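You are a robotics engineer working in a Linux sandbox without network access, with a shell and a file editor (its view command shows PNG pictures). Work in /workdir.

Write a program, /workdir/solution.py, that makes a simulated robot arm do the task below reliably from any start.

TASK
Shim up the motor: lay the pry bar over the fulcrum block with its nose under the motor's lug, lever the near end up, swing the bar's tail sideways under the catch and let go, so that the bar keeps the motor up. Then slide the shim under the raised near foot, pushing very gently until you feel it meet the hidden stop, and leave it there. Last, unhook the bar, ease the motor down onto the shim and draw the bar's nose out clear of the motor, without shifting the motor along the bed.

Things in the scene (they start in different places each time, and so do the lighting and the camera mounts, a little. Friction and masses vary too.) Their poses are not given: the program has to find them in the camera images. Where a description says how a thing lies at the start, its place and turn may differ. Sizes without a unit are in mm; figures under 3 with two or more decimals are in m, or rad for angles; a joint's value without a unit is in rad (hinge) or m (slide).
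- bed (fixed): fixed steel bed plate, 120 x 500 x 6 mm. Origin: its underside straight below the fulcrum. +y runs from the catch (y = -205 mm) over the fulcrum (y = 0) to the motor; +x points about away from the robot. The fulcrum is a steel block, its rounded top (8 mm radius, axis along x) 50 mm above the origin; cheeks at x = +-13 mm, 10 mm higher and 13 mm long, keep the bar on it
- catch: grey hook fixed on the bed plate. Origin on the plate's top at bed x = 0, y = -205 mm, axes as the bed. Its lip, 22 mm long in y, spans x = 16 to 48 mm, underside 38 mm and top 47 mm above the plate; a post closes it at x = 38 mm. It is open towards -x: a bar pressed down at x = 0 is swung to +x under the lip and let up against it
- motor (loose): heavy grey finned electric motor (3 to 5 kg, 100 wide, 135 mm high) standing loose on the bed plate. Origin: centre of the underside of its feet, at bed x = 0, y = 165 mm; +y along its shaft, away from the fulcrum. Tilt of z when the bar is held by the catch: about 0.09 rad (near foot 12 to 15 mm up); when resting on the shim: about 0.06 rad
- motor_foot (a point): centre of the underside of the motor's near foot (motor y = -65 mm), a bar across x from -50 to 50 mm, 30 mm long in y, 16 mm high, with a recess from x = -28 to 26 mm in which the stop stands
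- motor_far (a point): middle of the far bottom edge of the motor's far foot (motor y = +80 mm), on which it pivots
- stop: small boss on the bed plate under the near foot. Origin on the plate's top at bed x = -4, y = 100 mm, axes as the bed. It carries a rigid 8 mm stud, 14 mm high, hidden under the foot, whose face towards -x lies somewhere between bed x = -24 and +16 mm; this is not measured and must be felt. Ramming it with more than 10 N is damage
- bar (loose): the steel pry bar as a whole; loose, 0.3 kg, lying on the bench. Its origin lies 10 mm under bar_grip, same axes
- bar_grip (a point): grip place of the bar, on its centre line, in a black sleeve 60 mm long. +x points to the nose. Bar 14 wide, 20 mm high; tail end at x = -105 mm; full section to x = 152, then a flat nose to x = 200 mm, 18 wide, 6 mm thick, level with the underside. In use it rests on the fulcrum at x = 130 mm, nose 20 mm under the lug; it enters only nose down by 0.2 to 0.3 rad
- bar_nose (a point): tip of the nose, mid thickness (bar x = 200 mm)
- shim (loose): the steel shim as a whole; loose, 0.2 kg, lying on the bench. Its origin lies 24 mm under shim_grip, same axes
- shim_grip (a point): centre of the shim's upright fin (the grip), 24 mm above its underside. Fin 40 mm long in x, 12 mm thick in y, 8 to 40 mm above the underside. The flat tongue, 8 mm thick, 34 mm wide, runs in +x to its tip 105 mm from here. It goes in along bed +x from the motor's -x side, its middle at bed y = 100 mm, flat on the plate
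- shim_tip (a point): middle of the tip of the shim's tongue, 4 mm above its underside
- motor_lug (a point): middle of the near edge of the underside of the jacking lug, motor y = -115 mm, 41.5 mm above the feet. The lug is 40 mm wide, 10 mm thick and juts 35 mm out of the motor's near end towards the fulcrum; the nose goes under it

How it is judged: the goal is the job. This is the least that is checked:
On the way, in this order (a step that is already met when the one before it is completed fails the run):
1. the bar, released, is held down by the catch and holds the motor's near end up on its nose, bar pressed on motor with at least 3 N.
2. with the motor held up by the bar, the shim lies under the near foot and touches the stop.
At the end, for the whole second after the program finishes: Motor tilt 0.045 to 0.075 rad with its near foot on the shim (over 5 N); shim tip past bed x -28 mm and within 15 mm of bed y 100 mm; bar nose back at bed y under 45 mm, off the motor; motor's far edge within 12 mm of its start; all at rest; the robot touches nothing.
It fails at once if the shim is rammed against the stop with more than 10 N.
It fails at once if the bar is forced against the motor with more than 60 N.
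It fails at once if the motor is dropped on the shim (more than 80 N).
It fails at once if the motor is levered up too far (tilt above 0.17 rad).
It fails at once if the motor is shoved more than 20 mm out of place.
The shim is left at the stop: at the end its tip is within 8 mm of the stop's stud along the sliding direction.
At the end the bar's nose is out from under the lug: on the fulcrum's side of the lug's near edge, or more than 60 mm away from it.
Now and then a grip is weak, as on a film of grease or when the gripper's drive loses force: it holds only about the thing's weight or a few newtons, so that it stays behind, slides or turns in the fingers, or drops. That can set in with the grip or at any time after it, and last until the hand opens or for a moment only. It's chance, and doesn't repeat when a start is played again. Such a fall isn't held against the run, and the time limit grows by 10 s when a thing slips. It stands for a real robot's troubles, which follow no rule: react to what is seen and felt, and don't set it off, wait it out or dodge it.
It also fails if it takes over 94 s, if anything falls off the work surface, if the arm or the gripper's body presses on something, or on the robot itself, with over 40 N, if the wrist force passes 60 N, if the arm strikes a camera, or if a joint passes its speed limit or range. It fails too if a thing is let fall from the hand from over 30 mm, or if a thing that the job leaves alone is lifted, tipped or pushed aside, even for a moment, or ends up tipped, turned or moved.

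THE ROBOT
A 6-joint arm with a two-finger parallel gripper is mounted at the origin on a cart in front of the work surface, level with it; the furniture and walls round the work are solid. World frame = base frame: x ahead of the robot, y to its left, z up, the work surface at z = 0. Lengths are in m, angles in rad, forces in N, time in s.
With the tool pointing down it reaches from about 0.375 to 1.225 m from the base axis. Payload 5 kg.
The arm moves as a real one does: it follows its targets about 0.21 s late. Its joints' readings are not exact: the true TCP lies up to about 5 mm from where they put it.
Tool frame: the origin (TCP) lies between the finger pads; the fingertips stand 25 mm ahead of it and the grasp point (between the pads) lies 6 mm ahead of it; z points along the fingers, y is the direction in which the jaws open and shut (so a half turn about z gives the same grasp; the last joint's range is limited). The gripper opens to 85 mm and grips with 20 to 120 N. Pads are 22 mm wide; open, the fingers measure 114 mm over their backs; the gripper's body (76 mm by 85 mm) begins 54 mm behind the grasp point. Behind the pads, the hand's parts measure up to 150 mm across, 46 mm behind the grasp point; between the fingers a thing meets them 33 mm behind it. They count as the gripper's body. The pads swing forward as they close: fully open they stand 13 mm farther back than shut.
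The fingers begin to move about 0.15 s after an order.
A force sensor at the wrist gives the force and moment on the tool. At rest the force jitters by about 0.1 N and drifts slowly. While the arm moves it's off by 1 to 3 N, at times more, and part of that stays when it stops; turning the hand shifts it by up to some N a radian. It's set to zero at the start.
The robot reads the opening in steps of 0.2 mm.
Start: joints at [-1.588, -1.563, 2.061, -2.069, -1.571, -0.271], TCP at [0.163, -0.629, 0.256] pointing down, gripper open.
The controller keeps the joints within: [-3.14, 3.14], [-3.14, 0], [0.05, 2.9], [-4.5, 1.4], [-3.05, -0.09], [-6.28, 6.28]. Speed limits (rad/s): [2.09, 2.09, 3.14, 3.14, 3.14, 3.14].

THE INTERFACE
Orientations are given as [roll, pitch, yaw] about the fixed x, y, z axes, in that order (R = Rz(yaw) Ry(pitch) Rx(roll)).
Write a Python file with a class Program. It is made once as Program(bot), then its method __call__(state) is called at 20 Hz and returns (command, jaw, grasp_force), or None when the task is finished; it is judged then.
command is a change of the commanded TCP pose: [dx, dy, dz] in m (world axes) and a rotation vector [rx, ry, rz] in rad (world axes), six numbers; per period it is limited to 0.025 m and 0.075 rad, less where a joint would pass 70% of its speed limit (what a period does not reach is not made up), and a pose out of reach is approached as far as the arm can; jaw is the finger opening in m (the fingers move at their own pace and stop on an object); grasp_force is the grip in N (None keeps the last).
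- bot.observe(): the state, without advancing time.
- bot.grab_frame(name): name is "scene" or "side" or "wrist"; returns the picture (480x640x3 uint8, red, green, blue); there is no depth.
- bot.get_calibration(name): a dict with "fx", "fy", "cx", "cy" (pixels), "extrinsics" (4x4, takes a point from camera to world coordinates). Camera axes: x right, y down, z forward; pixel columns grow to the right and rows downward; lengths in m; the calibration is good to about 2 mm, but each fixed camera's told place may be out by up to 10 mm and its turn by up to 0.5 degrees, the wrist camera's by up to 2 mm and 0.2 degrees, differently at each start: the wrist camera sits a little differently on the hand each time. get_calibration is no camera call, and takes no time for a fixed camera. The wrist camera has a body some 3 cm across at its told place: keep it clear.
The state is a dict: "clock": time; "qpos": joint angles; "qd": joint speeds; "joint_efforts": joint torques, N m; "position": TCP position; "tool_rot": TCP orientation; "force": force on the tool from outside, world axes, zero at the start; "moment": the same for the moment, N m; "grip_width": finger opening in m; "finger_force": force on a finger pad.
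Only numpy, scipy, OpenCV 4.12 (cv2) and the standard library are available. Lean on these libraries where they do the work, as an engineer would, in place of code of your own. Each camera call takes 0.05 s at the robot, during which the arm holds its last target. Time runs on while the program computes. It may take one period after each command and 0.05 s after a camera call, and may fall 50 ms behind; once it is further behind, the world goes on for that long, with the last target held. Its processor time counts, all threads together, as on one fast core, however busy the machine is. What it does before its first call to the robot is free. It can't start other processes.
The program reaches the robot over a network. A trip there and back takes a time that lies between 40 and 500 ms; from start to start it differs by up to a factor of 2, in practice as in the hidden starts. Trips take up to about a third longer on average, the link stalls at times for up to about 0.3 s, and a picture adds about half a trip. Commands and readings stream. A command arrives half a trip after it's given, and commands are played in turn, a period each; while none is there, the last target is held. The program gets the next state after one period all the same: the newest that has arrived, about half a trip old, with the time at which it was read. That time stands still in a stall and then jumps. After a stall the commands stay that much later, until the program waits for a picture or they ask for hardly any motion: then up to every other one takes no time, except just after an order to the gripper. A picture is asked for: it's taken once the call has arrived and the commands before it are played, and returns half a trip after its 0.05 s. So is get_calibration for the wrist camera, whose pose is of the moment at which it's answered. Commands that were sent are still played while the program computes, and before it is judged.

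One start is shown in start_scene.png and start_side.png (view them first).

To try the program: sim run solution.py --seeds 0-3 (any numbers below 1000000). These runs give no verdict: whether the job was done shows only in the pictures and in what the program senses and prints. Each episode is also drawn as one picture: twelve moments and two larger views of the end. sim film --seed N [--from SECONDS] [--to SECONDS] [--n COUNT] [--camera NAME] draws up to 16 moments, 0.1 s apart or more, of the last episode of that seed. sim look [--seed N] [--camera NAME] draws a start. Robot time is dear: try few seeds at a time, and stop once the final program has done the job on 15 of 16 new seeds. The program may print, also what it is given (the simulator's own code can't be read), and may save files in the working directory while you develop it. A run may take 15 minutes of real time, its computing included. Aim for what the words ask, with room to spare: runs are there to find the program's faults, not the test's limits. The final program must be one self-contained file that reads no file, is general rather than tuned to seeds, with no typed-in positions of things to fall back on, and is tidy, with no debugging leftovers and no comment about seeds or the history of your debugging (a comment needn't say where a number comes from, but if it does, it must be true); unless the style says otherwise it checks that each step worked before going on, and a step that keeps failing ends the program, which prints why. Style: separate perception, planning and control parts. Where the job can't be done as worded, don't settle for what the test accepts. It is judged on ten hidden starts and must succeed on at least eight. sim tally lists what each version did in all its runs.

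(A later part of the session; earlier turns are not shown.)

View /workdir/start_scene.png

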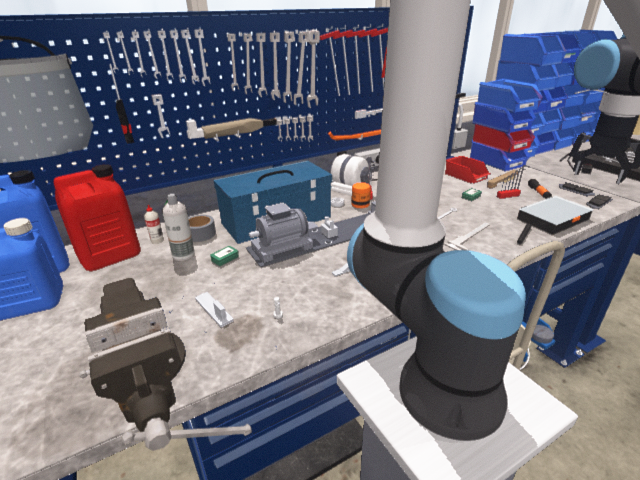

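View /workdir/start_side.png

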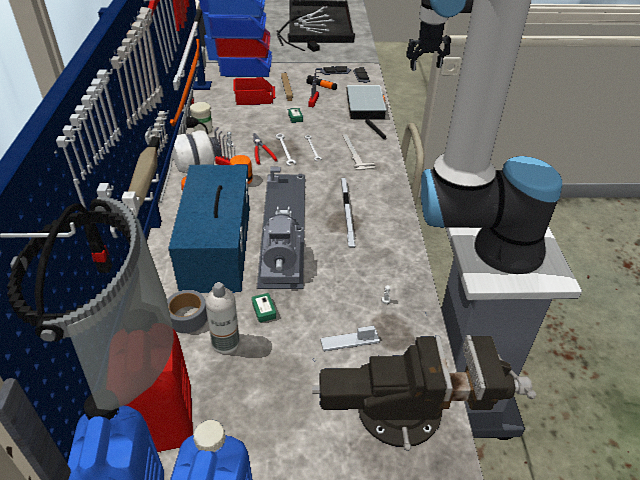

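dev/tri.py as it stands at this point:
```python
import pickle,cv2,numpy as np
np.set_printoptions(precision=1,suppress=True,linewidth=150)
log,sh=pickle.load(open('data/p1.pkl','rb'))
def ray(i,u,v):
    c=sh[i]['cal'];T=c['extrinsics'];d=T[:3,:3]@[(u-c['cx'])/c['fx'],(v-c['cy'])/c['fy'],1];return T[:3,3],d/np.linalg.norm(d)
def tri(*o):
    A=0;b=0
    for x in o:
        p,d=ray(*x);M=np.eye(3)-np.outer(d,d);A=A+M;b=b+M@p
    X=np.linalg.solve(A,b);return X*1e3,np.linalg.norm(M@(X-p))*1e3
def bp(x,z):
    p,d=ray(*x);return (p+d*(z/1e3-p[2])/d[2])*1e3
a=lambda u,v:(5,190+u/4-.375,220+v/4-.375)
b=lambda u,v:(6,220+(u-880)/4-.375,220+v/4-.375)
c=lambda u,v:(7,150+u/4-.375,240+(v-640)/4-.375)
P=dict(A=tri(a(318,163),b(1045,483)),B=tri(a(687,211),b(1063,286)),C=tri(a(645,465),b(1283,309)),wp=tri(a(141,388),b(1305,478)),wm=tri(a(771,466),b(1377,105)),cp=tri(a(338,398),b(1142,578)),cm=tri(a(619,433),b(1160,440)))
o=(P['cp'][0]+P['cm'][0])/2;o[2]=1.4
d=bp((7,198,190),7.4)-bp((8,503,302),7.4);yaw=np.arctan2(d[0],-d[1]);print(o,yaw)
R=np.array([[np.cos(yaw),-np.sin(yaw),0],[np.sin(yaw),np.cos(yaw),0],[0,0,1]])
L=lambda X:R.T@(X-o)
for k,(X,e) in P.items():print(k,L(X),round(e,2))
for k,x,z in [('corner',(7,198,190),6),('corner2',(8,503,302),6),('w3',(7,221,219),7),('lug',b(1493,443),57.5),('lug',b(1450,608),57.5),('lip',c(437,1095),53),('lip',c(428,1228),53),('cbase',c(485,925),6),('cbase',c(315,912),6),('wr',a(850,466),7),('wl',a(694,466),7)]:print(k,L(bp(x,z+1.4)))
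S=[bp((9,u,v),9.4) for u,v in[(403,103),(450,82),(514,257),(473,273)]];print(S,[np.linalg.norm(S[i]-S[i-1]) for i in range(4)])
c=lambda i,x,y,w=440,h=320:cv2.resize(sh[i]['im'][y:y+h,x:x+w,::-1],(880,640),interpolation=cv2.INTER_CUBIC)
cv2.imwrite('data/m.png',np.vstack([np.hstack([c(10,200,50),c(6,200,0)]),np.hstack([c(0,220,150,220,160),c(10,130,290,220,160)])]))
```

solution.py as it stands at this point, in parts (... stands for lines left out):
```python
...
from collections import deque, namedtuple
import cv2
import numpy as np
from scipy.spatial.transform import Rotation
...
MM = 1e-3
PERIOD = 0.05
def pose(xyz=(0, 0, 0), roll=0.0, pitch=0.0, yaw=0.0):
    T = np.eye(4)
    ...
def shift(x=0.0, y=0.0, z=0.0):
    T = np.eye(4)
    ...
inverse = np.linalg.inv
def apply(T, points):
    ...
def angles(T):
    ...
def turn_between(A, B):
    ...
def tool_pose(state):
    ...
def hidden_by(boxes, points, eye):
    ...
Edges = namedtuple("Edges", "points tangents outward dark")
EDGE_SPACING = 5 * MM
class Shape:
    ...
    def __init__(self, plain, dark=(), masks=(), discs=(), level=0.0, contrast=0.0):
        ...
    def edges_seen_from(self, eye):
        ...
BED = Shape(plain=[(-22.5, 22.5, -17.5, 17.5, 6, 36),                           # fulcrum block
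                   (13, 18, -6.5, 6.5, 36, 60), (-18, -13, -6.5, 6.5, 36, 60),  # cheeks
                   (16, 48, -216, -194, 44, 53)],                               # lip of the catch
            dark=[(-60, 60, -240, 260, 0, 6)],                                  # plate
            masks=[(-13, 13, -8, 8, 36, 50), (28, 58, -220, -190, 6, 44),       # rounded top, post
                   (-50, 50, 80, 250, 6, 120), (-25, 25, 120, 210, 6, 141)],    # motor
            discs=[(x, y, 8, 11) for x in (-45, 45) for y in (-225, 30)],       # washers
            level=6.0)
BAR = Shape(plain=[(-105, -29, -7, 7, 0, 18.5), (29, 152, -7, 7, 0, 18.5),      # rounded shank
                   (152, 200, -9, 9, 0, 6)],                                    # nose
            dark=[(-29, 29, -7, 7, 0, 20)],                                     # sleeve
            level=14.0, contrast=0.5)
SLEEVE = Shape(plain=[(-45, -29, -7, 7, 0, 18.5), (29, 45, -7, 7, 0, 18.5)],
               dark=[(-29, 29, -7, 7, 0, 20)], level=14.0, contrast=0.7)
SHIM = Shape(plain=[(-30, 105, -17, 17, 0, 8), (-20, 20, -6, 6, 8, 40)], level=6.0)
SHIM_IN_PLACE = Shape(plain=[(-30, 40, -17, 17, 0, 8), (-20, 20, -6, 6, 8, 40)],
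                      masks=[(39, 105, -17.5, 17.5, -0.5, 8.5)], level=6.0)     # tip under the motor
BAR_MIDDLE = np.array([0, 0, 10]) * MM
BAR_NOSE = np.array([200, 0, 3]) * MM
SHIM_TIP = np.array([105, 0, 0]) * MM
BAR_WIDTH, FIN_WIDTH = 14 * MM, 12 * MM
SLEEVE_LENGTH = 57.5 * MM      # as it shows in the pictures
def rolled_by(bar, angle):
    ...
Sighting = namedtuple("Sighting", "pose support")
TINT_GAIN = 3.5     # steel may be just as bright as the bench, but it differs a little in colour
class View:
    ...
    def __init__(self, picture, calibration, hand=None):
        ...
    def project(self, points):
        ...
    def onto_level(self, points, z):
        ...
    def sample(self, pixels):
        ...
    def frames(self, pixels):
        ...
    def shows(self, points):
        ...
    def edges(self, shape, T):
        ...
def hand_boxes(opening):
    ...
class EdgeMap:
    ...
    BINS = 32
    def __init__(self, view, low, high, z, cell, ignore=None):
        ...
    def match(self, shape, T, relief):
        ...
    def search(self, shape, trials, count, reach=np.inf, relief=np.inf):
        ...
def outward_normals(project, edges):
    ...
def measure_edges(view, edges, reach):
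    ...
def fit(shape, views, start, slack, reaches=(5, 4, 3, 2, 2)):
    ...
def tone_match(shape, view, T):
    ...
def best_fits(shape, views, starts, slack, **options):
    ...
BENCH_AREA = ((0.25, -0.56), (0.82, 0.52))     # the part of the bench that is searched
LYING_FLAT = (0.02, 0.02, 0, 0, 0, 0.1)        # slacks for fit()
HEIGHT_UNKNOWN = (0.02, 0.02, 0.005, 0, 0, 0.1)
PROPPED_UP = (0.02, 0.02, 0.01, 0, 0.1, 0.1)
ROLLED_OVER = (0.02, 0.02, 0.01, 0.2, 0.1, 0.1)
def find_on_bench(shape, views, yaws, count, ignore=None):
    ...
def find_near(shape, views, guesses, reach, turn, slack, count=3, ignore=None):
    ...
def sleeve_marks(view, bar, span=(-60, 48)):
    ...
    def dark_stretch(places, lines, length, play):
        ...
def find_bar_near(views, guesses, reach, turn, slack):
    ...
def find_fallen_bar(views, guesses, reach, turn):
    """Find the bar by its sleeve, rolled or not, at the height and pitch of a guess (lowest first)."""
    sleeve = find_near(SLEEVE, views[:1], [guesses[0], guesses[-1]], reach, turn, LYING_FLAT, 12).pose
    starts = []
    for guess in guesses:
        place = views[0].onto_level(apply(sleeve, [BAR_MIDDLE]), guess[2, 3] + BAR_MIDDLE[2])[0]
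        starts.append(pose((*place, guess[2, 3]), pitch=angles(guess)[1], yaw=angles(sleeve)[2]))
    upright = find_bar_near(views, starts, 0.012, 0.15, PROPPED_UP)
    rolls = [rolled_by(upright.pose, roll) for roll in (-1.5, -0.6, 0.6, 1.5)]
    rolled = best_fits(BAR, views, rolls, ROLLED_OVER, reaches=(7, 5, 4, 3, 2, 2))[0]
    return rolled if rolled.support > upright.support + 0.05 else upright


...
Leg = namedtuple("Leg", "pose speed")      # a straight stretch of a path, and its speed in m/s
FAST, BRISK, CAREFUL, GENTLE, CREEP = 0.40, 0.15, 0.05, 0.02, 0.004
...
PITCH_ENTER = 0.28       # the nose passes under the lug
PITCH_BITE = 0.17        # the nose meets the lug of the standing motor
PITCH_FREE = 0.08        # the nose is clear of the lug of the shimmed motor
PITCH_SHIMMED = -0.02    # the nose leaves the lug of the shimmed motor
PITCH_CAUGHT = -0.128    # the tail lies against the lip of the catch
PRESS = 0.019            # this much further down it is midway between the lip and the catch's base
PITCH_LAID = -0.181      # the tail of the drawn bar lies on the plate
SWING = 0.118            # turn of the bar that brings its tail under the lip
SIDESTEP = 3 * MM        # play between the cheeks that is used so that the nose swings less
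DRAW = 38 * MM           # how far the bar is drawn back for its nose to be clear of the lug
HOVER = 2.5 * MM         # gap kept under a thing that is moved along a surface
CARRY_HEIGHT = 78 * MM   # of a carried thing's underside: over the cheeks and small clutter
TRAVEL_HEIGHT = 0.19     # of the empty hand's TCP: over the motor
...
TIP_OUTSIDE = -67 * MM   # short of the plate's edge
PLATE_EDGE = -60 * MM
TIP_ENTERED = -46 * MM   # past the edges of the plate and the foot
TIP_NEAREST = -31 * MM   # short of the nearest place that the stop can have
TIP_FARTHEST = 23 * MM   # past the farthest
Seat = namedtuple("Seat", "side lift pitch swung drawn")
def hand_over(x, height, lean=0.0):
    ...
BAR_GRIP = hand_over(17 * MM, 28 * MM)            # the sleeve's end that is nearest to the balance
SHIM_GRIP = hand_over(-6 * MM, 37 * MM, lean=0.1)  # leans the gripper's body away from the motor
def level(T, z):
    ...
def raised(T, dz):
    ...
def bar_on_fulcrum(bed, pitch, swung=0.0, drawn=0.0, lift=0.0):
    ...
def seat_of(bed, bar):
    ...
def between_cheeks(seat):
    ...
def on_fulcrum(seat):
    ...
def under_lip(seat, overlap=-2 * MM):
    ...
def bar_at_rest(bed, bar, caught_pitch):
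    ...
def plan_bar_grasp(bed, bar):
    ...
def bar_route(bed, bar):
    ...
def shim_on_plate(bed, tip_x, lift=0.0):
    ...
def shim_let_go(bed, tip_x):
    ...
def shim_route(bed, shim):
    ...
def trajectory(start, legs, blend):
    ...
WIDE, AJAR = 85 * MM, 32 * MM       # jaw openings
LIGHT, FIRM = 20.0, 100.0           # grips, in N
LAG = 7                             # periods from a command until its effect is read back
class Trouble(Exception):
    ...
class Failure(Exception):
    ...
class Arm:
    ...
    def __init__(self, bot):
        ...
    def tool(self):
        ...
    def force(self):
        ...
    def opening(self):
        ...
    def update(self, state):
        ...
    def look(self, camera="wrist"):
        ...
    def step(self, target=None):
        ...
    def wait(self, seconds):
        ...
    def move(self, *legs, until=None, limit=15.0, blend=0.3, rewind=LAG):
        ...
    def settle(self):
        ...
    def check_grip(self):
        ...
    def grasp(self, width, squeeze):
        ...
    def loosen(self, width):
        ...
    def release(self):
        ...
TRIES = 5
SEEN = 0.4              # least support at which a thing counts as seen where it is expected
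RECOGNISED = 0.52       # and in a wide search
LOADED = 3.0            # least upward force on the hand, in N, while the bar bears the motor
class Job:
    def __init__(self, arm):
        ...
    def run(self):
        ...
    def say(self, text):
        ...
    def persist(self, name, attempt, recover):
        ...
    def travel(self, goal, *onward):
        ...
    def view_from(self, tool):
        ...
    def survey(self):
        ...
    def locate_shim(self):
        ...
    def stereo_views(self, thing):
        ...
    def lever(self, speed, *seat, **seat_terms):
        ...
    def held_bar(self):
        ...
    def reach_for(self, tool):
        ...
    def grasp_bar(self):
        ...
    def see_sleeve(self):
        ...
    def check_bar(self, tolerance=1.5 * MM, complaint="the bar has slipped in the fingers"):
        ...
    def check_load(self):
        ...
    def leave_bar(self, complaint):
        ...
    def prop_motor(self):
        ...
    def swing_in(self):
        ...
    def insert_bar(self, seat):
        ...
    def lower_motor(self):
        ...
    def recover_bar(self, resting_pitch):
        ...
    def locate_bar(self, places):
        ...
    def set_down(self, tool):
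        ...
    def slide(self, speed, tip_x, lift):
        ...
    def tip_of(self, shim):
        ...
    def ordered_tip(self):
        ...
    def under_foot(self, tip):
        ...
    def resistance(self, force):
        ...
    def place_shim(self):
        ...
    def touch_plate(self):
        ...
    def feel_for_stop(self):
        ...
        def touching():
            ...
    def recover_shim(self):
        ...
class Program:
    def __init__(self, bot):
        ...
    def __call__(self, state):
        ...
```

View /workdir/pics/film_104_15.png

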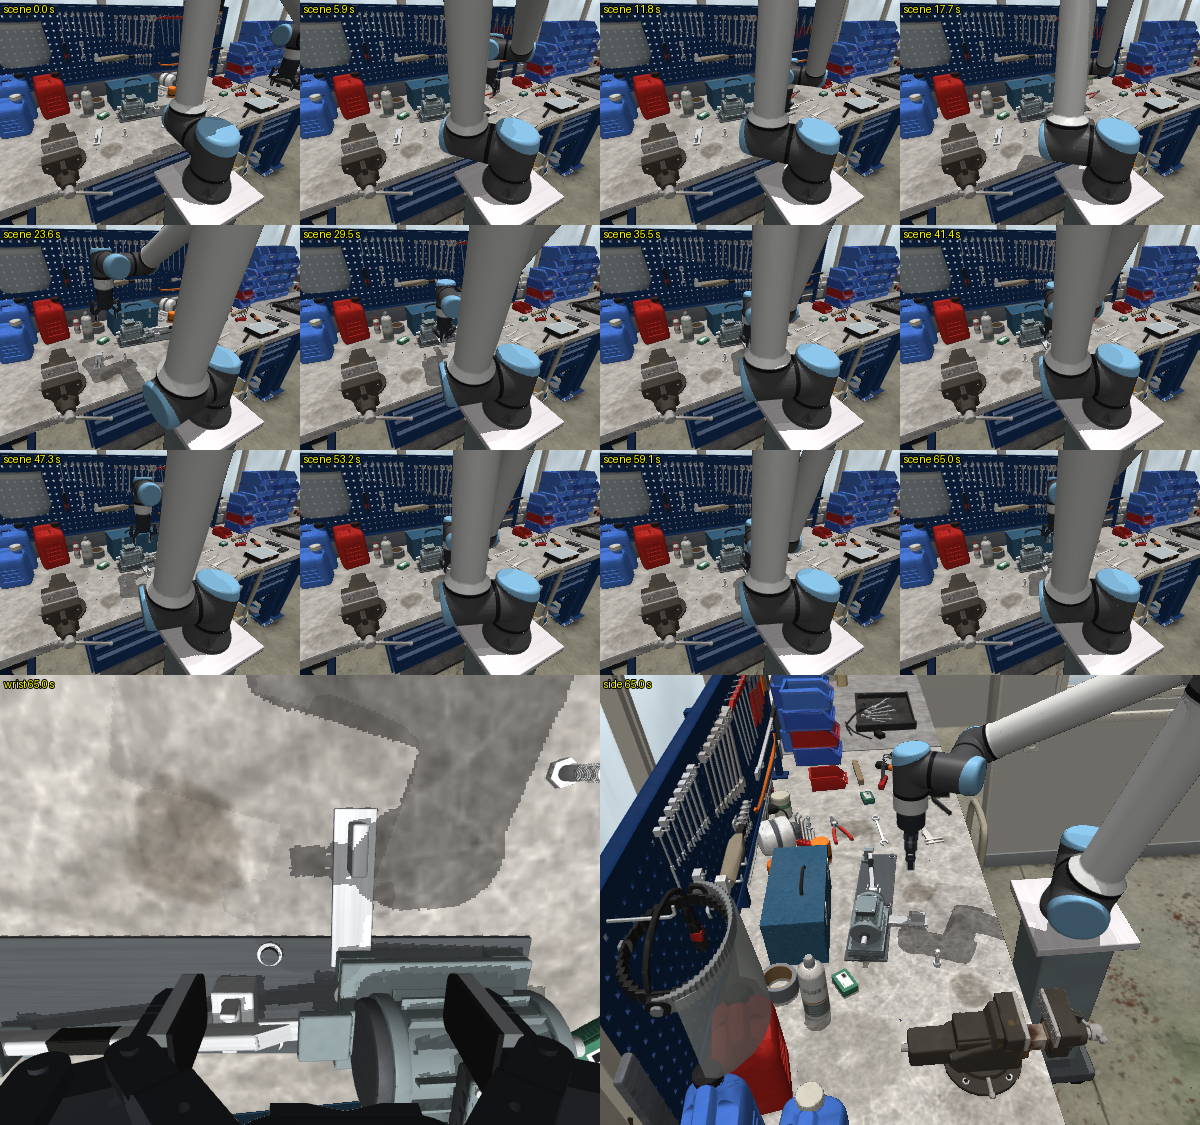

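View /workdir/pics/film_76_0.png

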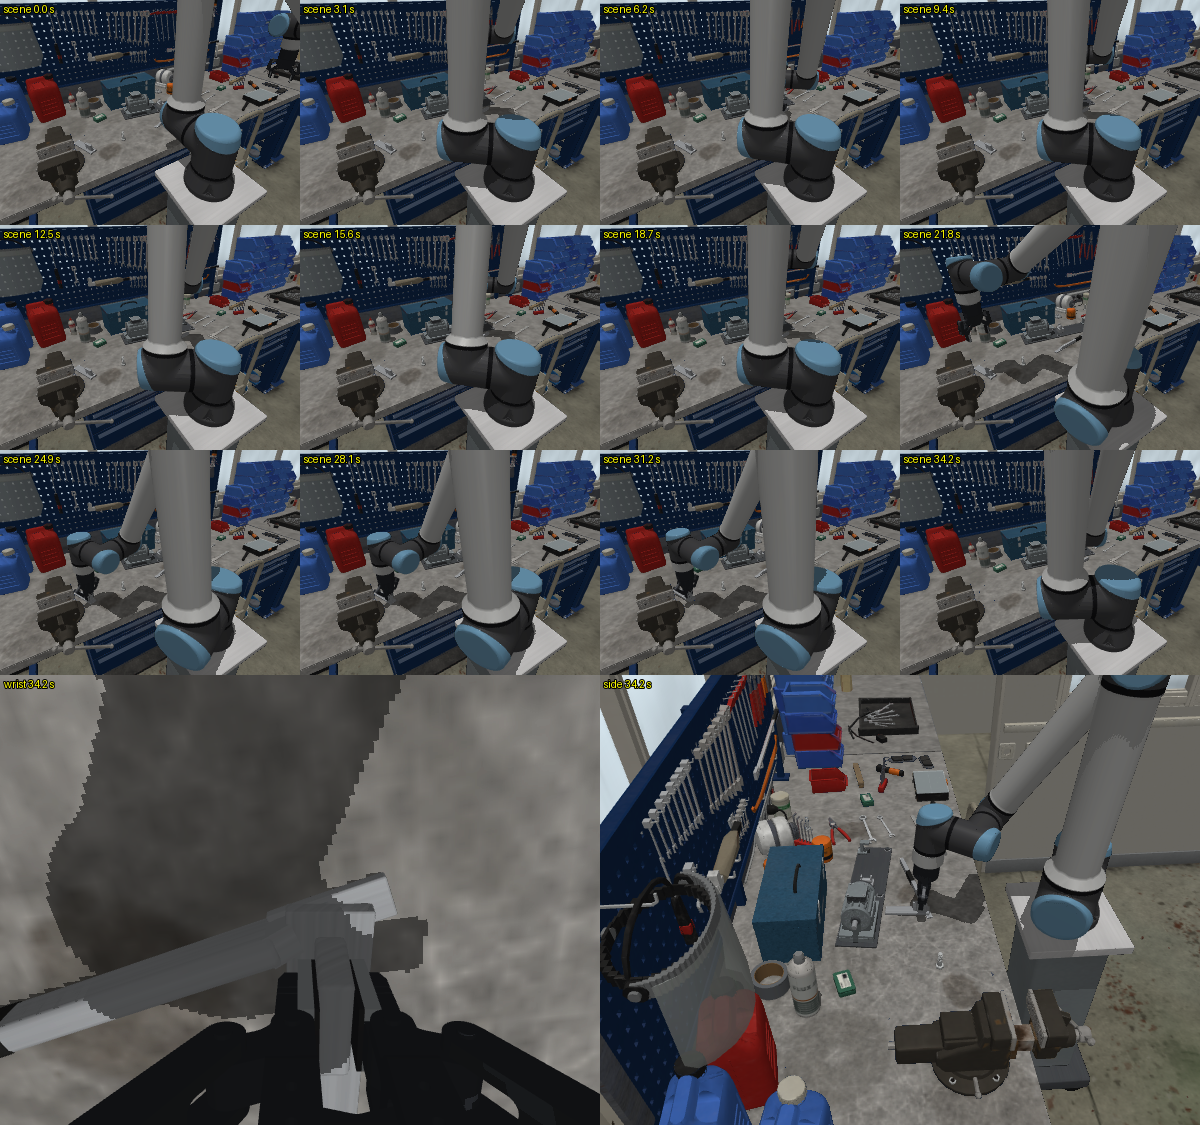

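```bash
cd /workdir && for s in 8 9 10 11 12 13 14 15; do sim film --seed $s --n 2 --camera side; done; python3 -c "
import cv2,glob
for f in sorted(glob.glob('pics/part_*')): print(f,cv2.imread(f).shape)"
```

```text
picture: /workdir/pics/part_3_8.png
picture: /workdir/pics/part_4_9.png
picture: /workdir/pics/part_5_10.png
picture: /workdir/pics/part_6_11.png
picture: /workdir/pics/part_7_12.png
picture: /workdir/pics/part_8_13.png
picture: /workdir/pics/part_9_14.png
picture: /workdir/pics/part_10_15.png
pics/part_0_0.png (600, 1200, 3)
pics/part_10_15.png (450, 1200, 3)
pics/part_1_6.png (450, 1200, 3)
pics/part_2_3.png (900, 1200, 3)
pics/part_3_8.png (450, 1200, 3)
pics/part_4_9.png (450, 1200, 3)
pics/part_5_10.png (450, 1200, 3)
pics/part_6_11.png (450, 1200, 3)
pics/part_7_12.png (450, 1200, 3)
pics/part_8_13.png (450, 1200, 3)
pics/part_9_14.png (450, 1200, 3)
```

```bash
cd /workdir && cat > dev/diff.py <<'E'
import cv2,glob,sys,os,numpy as np
rows=[]
for s in sys.argv[1:]:
    im=cv2.imread(max(glob.glob('pics/part_*_%s.png'%s),key=os.path.getmtime));a,b=im[:,:600],im[:,600:]
    g=lambda x:cv2.cvtColor(x,cv2.COLOR_BGR2GRAY)
    d=cv2.merge([g(a),g(a),g(b)])[100:370,170:410]
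    rows.append(cv2.putText(cv2.resize(d,None,fx=2,fy=2,interpolation=cv2.INTER_CUBIC),s,(5,25),0,.9,(0,255,255),2))
rows+=[rows[0]*0]*(-len(rows)%4)
cv2.imwrite('data/m.png',np.vstack([np.hstack(rows[i:i+4]) for i in range(0,len(rows),4)]))
E
python3 dev/diff.py 8 9 10 11 12 13 14 15
```

View /workdir/data/m.png

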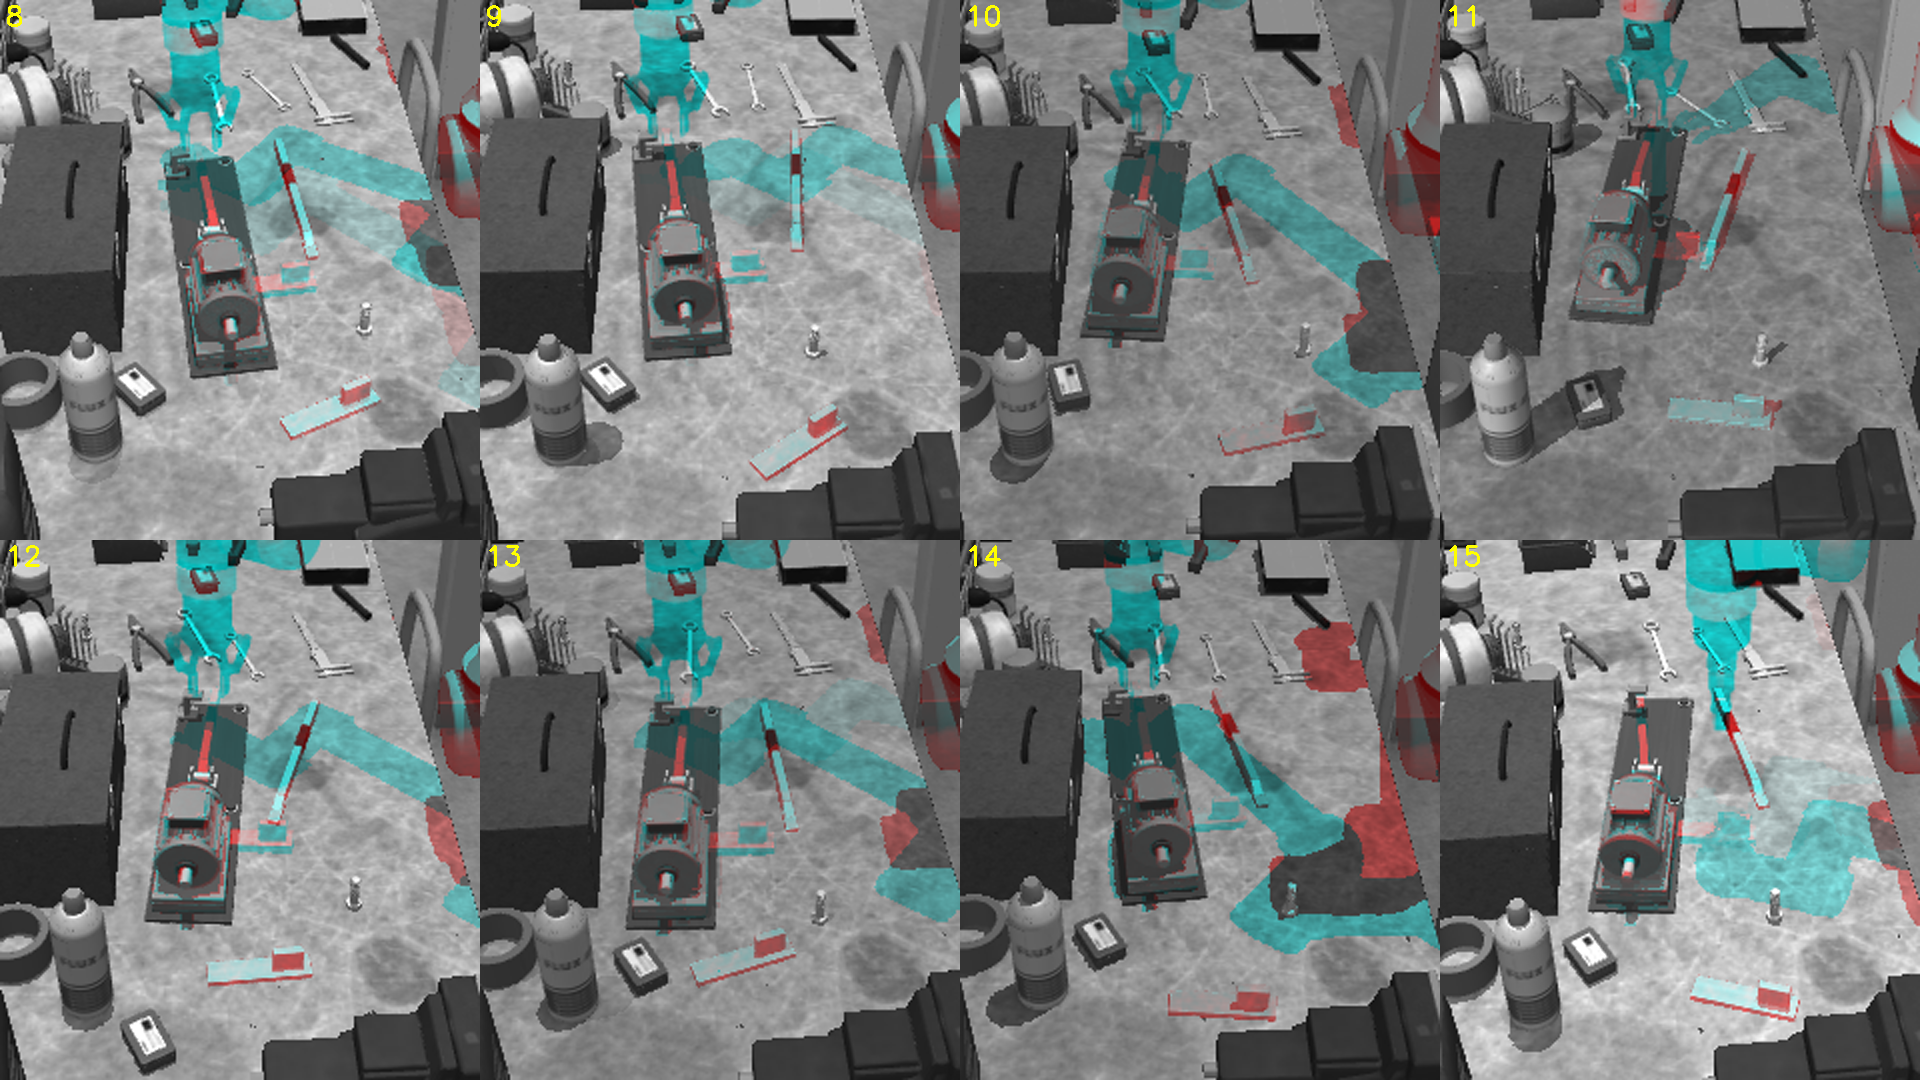

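```bash
cd /workdir && cat dev/t6.py; cat > dev/t7.py <<'E'
exec(open('dev/t3.py').read())
S,V=load('5636844');bed=bedof(V)
print([round(v.t,1) for v in V])
ims=[]
for views in (V[-4:-2],V[-2:]):
    place=level((views[0].hand[0]+views[1].hand[0])/2@inverse(hand_over(.02,.22)),0)
    flat,seat=level(place,bed[2,3]+.003),seat_of(bed,place)
    g=[flat,raised(flat,.013)@pose(pitch=-.11)]
    if abs(seat.side)<.06: g+=[bar_on_fulcrum(bed,p,drawn=seat.drawn) for p in((PITCH_CAUGHT+PITCH_LAID)/2,PITCH_SHIMMED,PITCH_BITE)]
    for pair in (views,views[::-1]):
        b,s=find_fallen_bar(pair,g,.14,.6)
        print(fmt(inverse(bed)@b),s,apply(b,BAR.corners)[:,2].min()-bed[2,3],seat.side)
        ims.append(draw(pair[0],[(BAR,b)],1.5))
mont(ims,2)
E
python3 dev/t7.py
```

View /workdir/data/m.png

```text
exec(open('dev/t3.py').read());ims=[]
for n,i in (('drop2',-4),('drop3',-2),('drop4',-4),('drop1',-2),('gr',10),('s4',9),('baroff',5),('5902511',6)):
    S,V=load(n);bed=bedof(V);place=level(bar_on_fulcrum(bed,0,drawn=DRAW),bed[2,3])
    for W in ([V[i],V[i+1]],[V[i+1],V[i]]):
        G=[raised(place,.003),raised(place,.016)@pose(pitch=-.11)]+[bar_on_fulcrum(bed,p,drawn=DRAW*(n[0]=='d')) for p in(-.155,-.02,.17)]
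        t=time.process_time();r=find_fallen_bar(W,G,.15,.6);print(n,'%.2f'%(time.process_time()-t),fmt(inverse(bed)@r.pose),'%.2f'%r.support)
    ims.append(draw(W[0],[(BAR,r.pose)],1))
mont(ims[:6],3)
[0.0, 0.0, 3.6, 4.9, 7.9, 8.9, 12.8, 13.9, 16.3, 17.4]
[ 79.9 -21.2   2.5] [-1.803 -0.01   1.572] 0.348306644592537 -0.009542595890759144 -0.00014156876908393742
[ -33.5 -162.6    3.5] [ 0.545 -0.114  1.603] 0.5593140016256688 -0.01206647508121473 -0.00014156876908393742
[-52.9  12.8  -6.7] [-0.     0.114  1.573] 0.4375502035486881 -0.029595407237071058 -0.11735813232472296
[ -31.4 -165.2   -5. ] [-0.    -0.019  1.603] 0.5743400308123873 -0.006920968512136223 -0.11735813232472296
```

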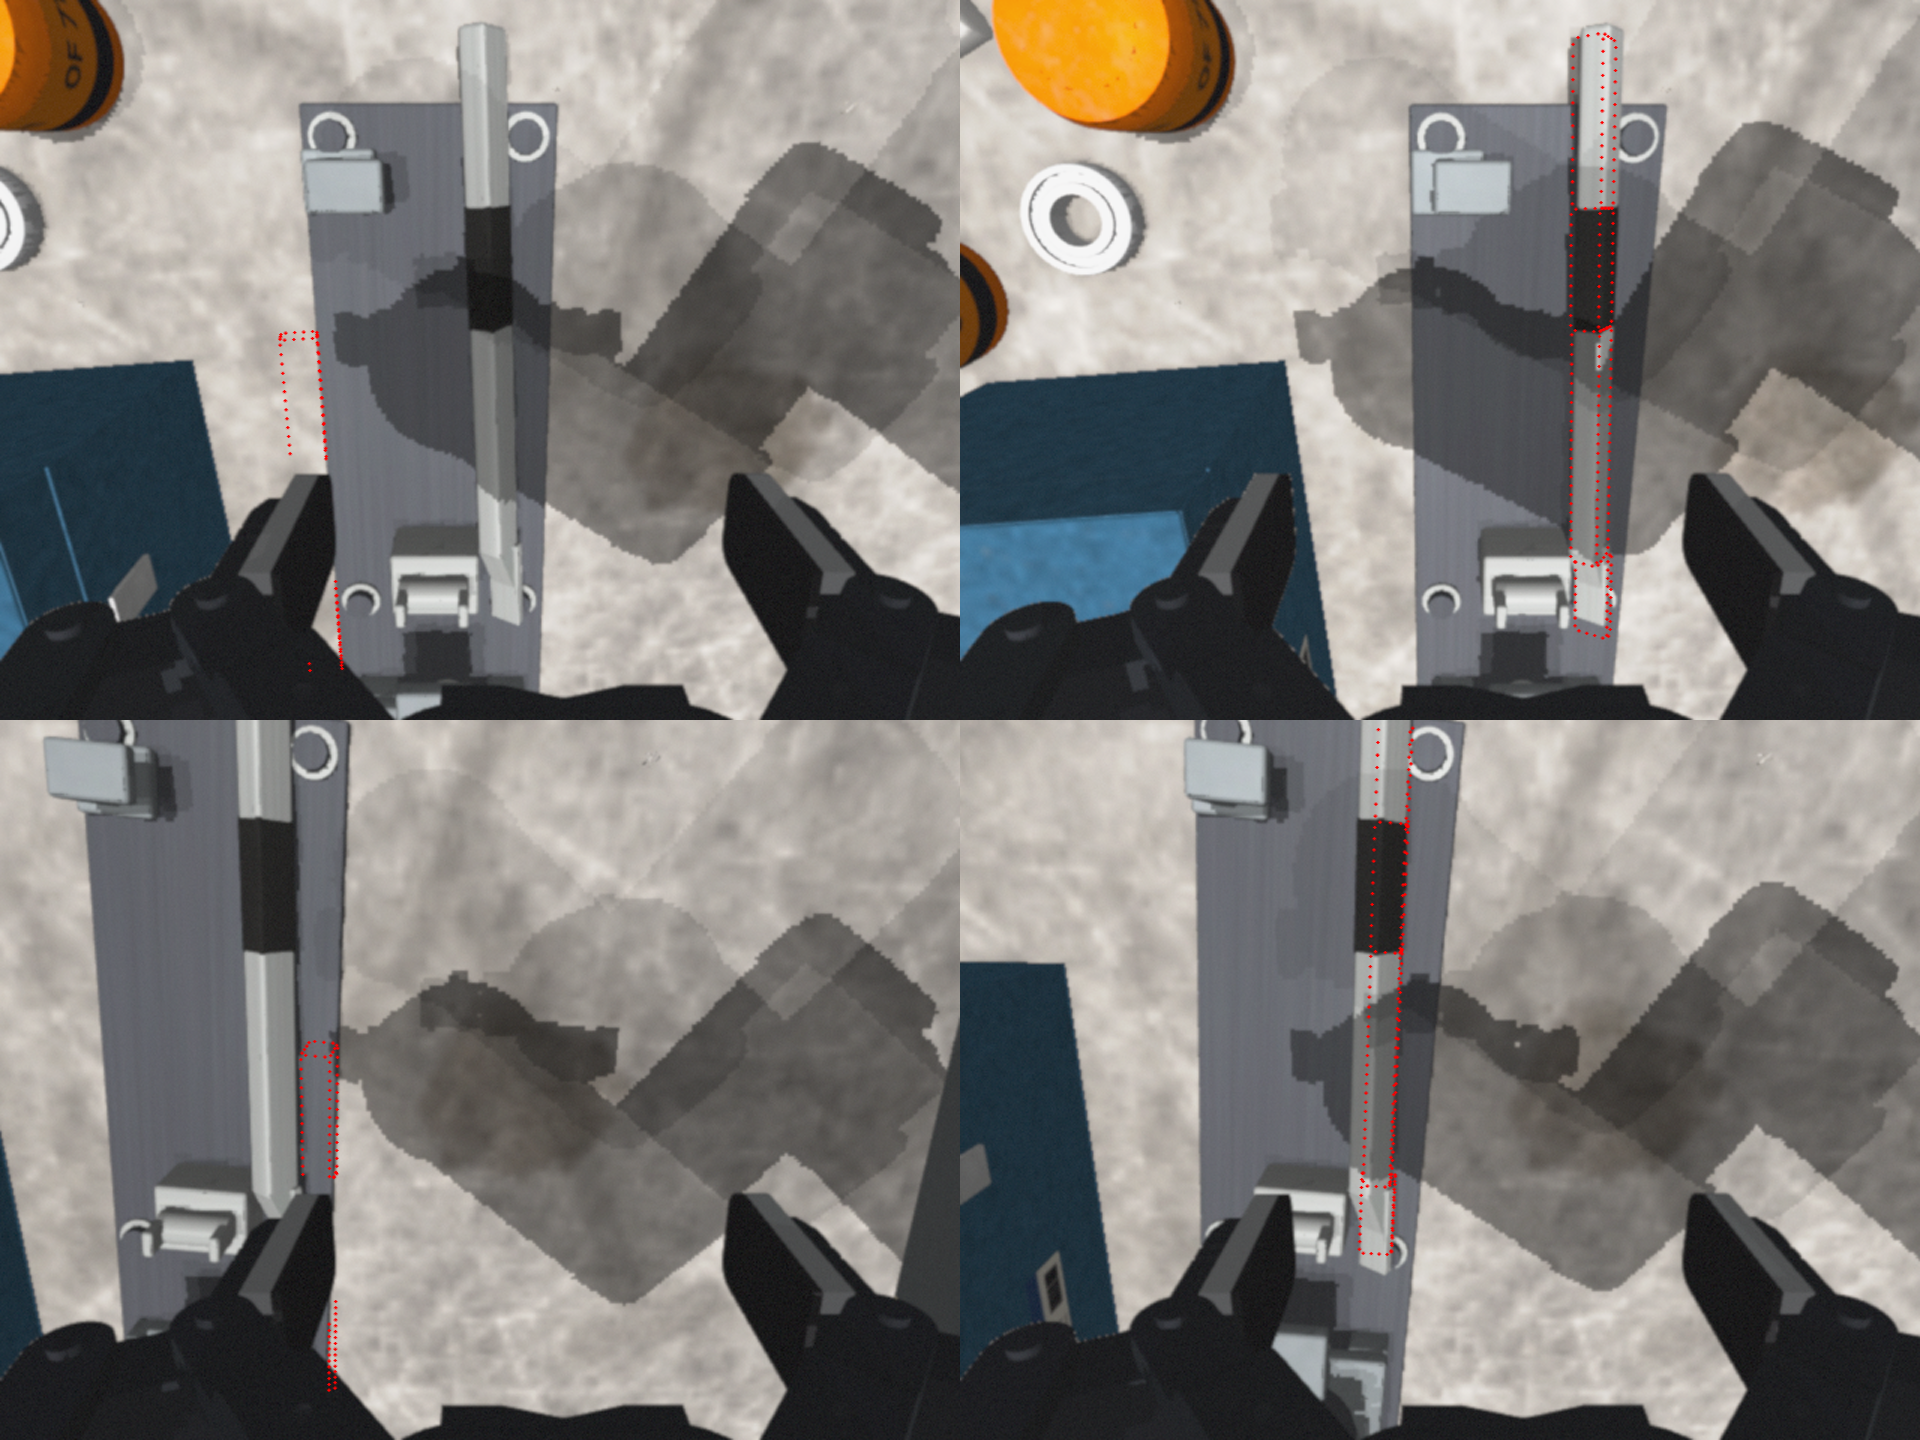

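```bash
cd /workdir && python3 - <<'E'
exec(open('/workdir/dev/ed.py').read())
ed('b_perc','''    sleeve = find_near(SLEEVE, views[:1], [guesses[0], guesses[-1]], reach, turn, LYING_FLAT, 12).pose
    starts = []
    for guess in guesses:
        place = views[0].onto_level(apply(sleeve, [BAR_MIDDLE]), guess[2, 3] + BAR_MIDDLE[2])[0]
        starts.append(pose((*place, guess[2, 3]), pitch=angles(guess)[1], yaw=angles(sleeve)[2]))
    upright = find_bar_near(views, starts, 0.012, 0.15, PROPPED_UP)
    rolls = [rolled_by(upright.pose, roll) for roll in (-1.5, -0.6, 0.6, 1.5)]
''','''    def behind(seen, guess):
        """The guess, moved to where its sleeve would look just like the seen one."""
        place = views[0].onto_level(apply(seen, [BAR_MIDDLE]), guess[2, 3] + BAR_MIDDLE[2])[0]
        return pose((*place, guess[2, 3]), pitch=angles(guess)[1], yaw=angles(seen)[2])

    sleeve = find_near(SLEEVE, views[:1], [guesses[0], guesses[-1]], reach, turn, LYING_FLAT, 12).pose
    upright = find_bar_near(views, [behind(sleeve, guess) for guess in guesses], 0.012, 0.15, PROPPED_UP)
    flat = behind(upright.pose, raised(guesses[0], 3 * MM))
    rolls = [rolled_by(T, roll) for T in (upright.pose, flat) for roll in (-1.5, -0.6, 0.6, 1.5)]
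''')
E
python3 dev/t6.py; python3 dev/t7.py
```

```text
drop2 1.31 [ -14.1 -175.8   14. ] [-1.5   -0.022  1.634] 0.56
drop2 1.39 [ -14.8 -165.2   13.7] [-1.5   -0.017  1.634] 0.66
drop3 1.24 [ -67.7 -165.6   -0.5] [-0.    -0.004  1.579] 0.68
drop3 1.38 [ -67.7 -165.5   -0.5] [ 0.    -0.004  1.579] 0.68
drop4 1.45 [ -33.4 -165.    10.5] [ 0.539 -0.026  1.608] 0.72
drop4 1.50 [ -33.3 -165.    10.6] [ 0.532 -0.026  1.606] 0.74
drop1 1.47 [-127.8 -159.3   -0.9] [-0.    -0.008  1.508] 0.69
drop1 1.46 [-127.8 -159.3   -0.9] [-0.    -0.008  1.508] 0.69
gr 1.42 [  16.3 -121.6   69.8] [-0.001  0.162  1.687] 0.65
gr 1.25 [  16.3 -121.6   69.8] [-0.     0.162  1.687] 0.66
s4 1.56 [  17.6 -123.4   34.1] [ 0.    -0.135  1.702] 0.66
s4 1.51 [  17.6 -123.4   34.1] [-0.001 -0.135  1.702] 0.66
baroff 1.46 [-149.  -121.8   -1.8] [ 0.    -0.006  1.482] 0.75
baroff 1.50 [-149.  -121.8   -1.7] [ 0.    -0.006  1.482] 0.75
5902511 1.49 [-147.1 -156.9   -1.7] [-0.    -0.008  1.586] 0.80
5902511 1.53 [-147.2 -156.9   -1.8] [ 0.    -0.008  1.586] 0.80
[0.0, 0.0, 3.6, 4.9, 7.9, 8.9, 12.8, 13.9, 16.3, 17.4]
[ 79.9 -21.2   2.5] [-1.803 -0.01   1.572] 0.348306644592537 -0.009542595890759144 -0.00014156876908393742
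[ -33.3 -165.    10. ] [ 0.532 -0.027  1.605] 0.7392924805694341 0.003625450164251803 -0.00014156876908393742
[-52.9  12.8  -6.7] [-0.     0.114  1.573] 0.4375502035486881 -0.029595407237071058 -0.11735813232472296
[ -31.4 -165.2   -5. ] [-0.    -0.019  1.603] 0.5743400308123873 -0.006920968512136223 -0.11735813232472296
```

```bash
cd /workdir && python3 - <<'E'
exec(open('dev/t3.py').read())
S,V=load('5636844');trace(S,8.8,11.2,3)
E
bash dev/inj "{7:[('insert_bar',1.9,'drop')],3:[('insert_bar',1.2,'drop')]}" && sim run dev/logged.py --seeds 3,7
```

```text
8.80 [ 503.53 -165.62   47.96] [ 0.08 -0.07  1.55] p0.000 F [-0.1 -0.2 -2.9] M [-0.04 -0.01  0.01] 11.5 97.7
9.12 [ 503.45 -165.57   49.28] [ 2.13 -5.5   8.43] p0.000 F [ 0.   0.  -3.2] M [-0.03 -0.    0.01] 11.5 97.7
9.27 [ 503.72 -166.55   50.83] [  6.77 -17.96  27.37] p0.000 F [ 0.1  0.3 -4.6] M [0.03 0.03 0.01] 11.5 97.7
9.42 [ 505.77 -172.19   59.37] [ 14.53 -26.22  39.43] p0.001 F [-0.7  0.7 -4.5] M [ 0.06  0.03 -0.  ] 11.5 97.7
9.57 [ 510.86 -184.03   77.04] [ 31.2  -21.41  30.1 ] p0.001 F [-0.5  1.  -3. ] M [-0.04  0.07 -0.01] 11.5 97.7
9.72 [ 522.03 -195.92   94.37] [ 49.89 -11.91  12.82] p0.000 F [-0.4 -0.3 -2.4] M [-0.09  0.14  0.  ] 11.5 100.0
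9.86 [ 541.22 -203.13  103.19] [55.74 -6.7   4.  ] p-0.000 F [ 0.   0.8 -2.5] M [-0.07  0.09 -0.01] 11.5 100.0
10.01 [ 567.75 -207.32  106.46] [39.36 -3.31  0.73] p-0.000 F [0.6 1.  0.4] M [-0.01 -0.04  0.  ] 13.9 100.0
10.17 [ 591.55 -209.62  107.21] [15.61 -1.01 -0.02] p-0.000 F [ 0.4 -0.4  0. ] M [-0.02 -0.1   0.01] 13.9 100.0
10.30 [ 601.97 -210.37  107.25] [ 5.19 -0.26 -0.07] p-0.000 F [ 0.4  0.4 -0. ] M [-0.01 -0.08 -0.  ] 13.6 100.0
10.46 [ 605.93 -210.57  107.18] [ 1.24 -0.06  0.  ] p-0.000 F [ 0.2 -0.   0. ] M [ 0.01 -0.01 -0.  ] 0.0 100.0
10.61 [ 606.85 -210.62  107.18] [ 0.31 -0.02  0.  ] p0.000 F [-0.1  0.   0.2] M [ 0.   -0.   -0.01] 0.0 100.0
10.76 [ 607.08 -210.63  107.18] [ 0.08 -0.    0.01] p0.000 F [-0.2 -0.1 -0. ] M [ 0.01 -0.    0.  ] 0.0 0.0
10.92 [ 607.14 -210.63  107.19] [0.02 0.   0.  ] p0.000 F [-0.1  0.1 -0. ] M [0. 0. 0.] 0.0 0.0
11.07 [ 607.16 -210.64  107.19] [ 0.01  0.   -0.  ] p-0.000 F [-0.1  0.   0. ] M [-0.    0.01  0.  ] 18.2 0.0
seed 3: ran (15.37 s, 1.62 s of it while the program computed)
  peaks (forces smoothed over 0.04 s; joint_speed as a share of its limit): {'wrist_N': 17.26, 'joint_speed': 0.32}
  printed:
    log 5623885
      4.8 s  bed seen with support 0.73, bar with 0.67
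          8.1 [-30.   27.2] 0.1 [0.  1.  3.7] p0.000
          9.0 [-30.   27.2] 0.1 [ 0.2  0.2 -3.3] p-0.000
     10.1 s  trouble in propping the motor up: the fingers are empty
          injected ('insert_bar', 1.2, 'drop') at 9.3
     13.3 s  bar seen with support 0.57
     13.3 s  giving up: the bar has fallen on its side
seed 7: ran (73.72 s, 1.6 s of it while the program computed)
  peaks (forces smoothed over 0.04 s; joint_speed as a share of its limit): {'wrist_N': 28.95, 'joint_speed': 0.53}
  printed:
    log 5636844
      4.8 s  bed seen with support 0.81, bar with 0.68
          7.9 [-30.  27.] -0.4 [1.3 0.3 0.9] p0.000
          8.8 [-30.  27.] -0.4 [ 0.2  0.1 -3.1] p-0.000
          10.4 [-40.2  21.5] 1.7 [ 0.1 -0.1  0.1] p0.000
     10.4 s  trouble in propping the motor up: the bar has slipped in the fingers
          injected ('insert_bar', 1.9, 'drop') at 9.8
     14.2 s  bar seen with support 0.77
          17.5 [-29.2  28. ] -0.4 [ 0.6 -0.9  0.3] p-0.233
          18.4 [-29.  28.] -0.4 [-0.  -0.3 -2.8] p-0.233
          19.5 [-29.  28.] -0.4 [-0.3  0.2 -3.4] p-0.005
          21.6 [-29.  28.] -0.5 [-0.   0.1 -3.3] p0.280
          23.9 [-29.2  28. ] -0.7 [ -5.4 -23.1  14.3] p-0.139
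          26.1 [-29.2  28. ] -0.8 [ -8.2 -14.5  12. ] p-0.144
          27.8 [-30.5  27.2] -1.0 [-0.  -0.3  0.1] p-0.138
     27.8 s  the catch holds the bar, and the bar holds the motor up
     30.8 s  shim seen with support 0.70
          touch [-31.   -0.    0.6] bed z 1.2
          push peak 4.7
     59.5 s  stop felt at bed x = -3.0 mm; shim's tip seen at -2.9 mm, 0.6 mm off its track, with support 0.67
          63.9 [-29.   28.2] -0.7 [-1.4 -0.6  2. ] p-0.134
          65.0 [-29.  28.] -0.7 [ -4.6 -14.7  12.2] p-0.149
          68.3 [-29.   28.2] -0.5 [ 0.7  2.4 -0.1] p0.078
          70.7 [-29.   28.2] -0.5 [-0.1 -0.  -2.2] p-0.178
          71.3 [-29.2  27.5] -0.5 [ 0.1 -0.   0. ] p-0.181
     72.3 s  done: the motor rests on the shim and the bar is clear
seed 3 drawn, picture: /workdir/pics/film_114_3.png
seed 7 drawn, picture: /workdir/pics/film_114_7.png
2 run
```

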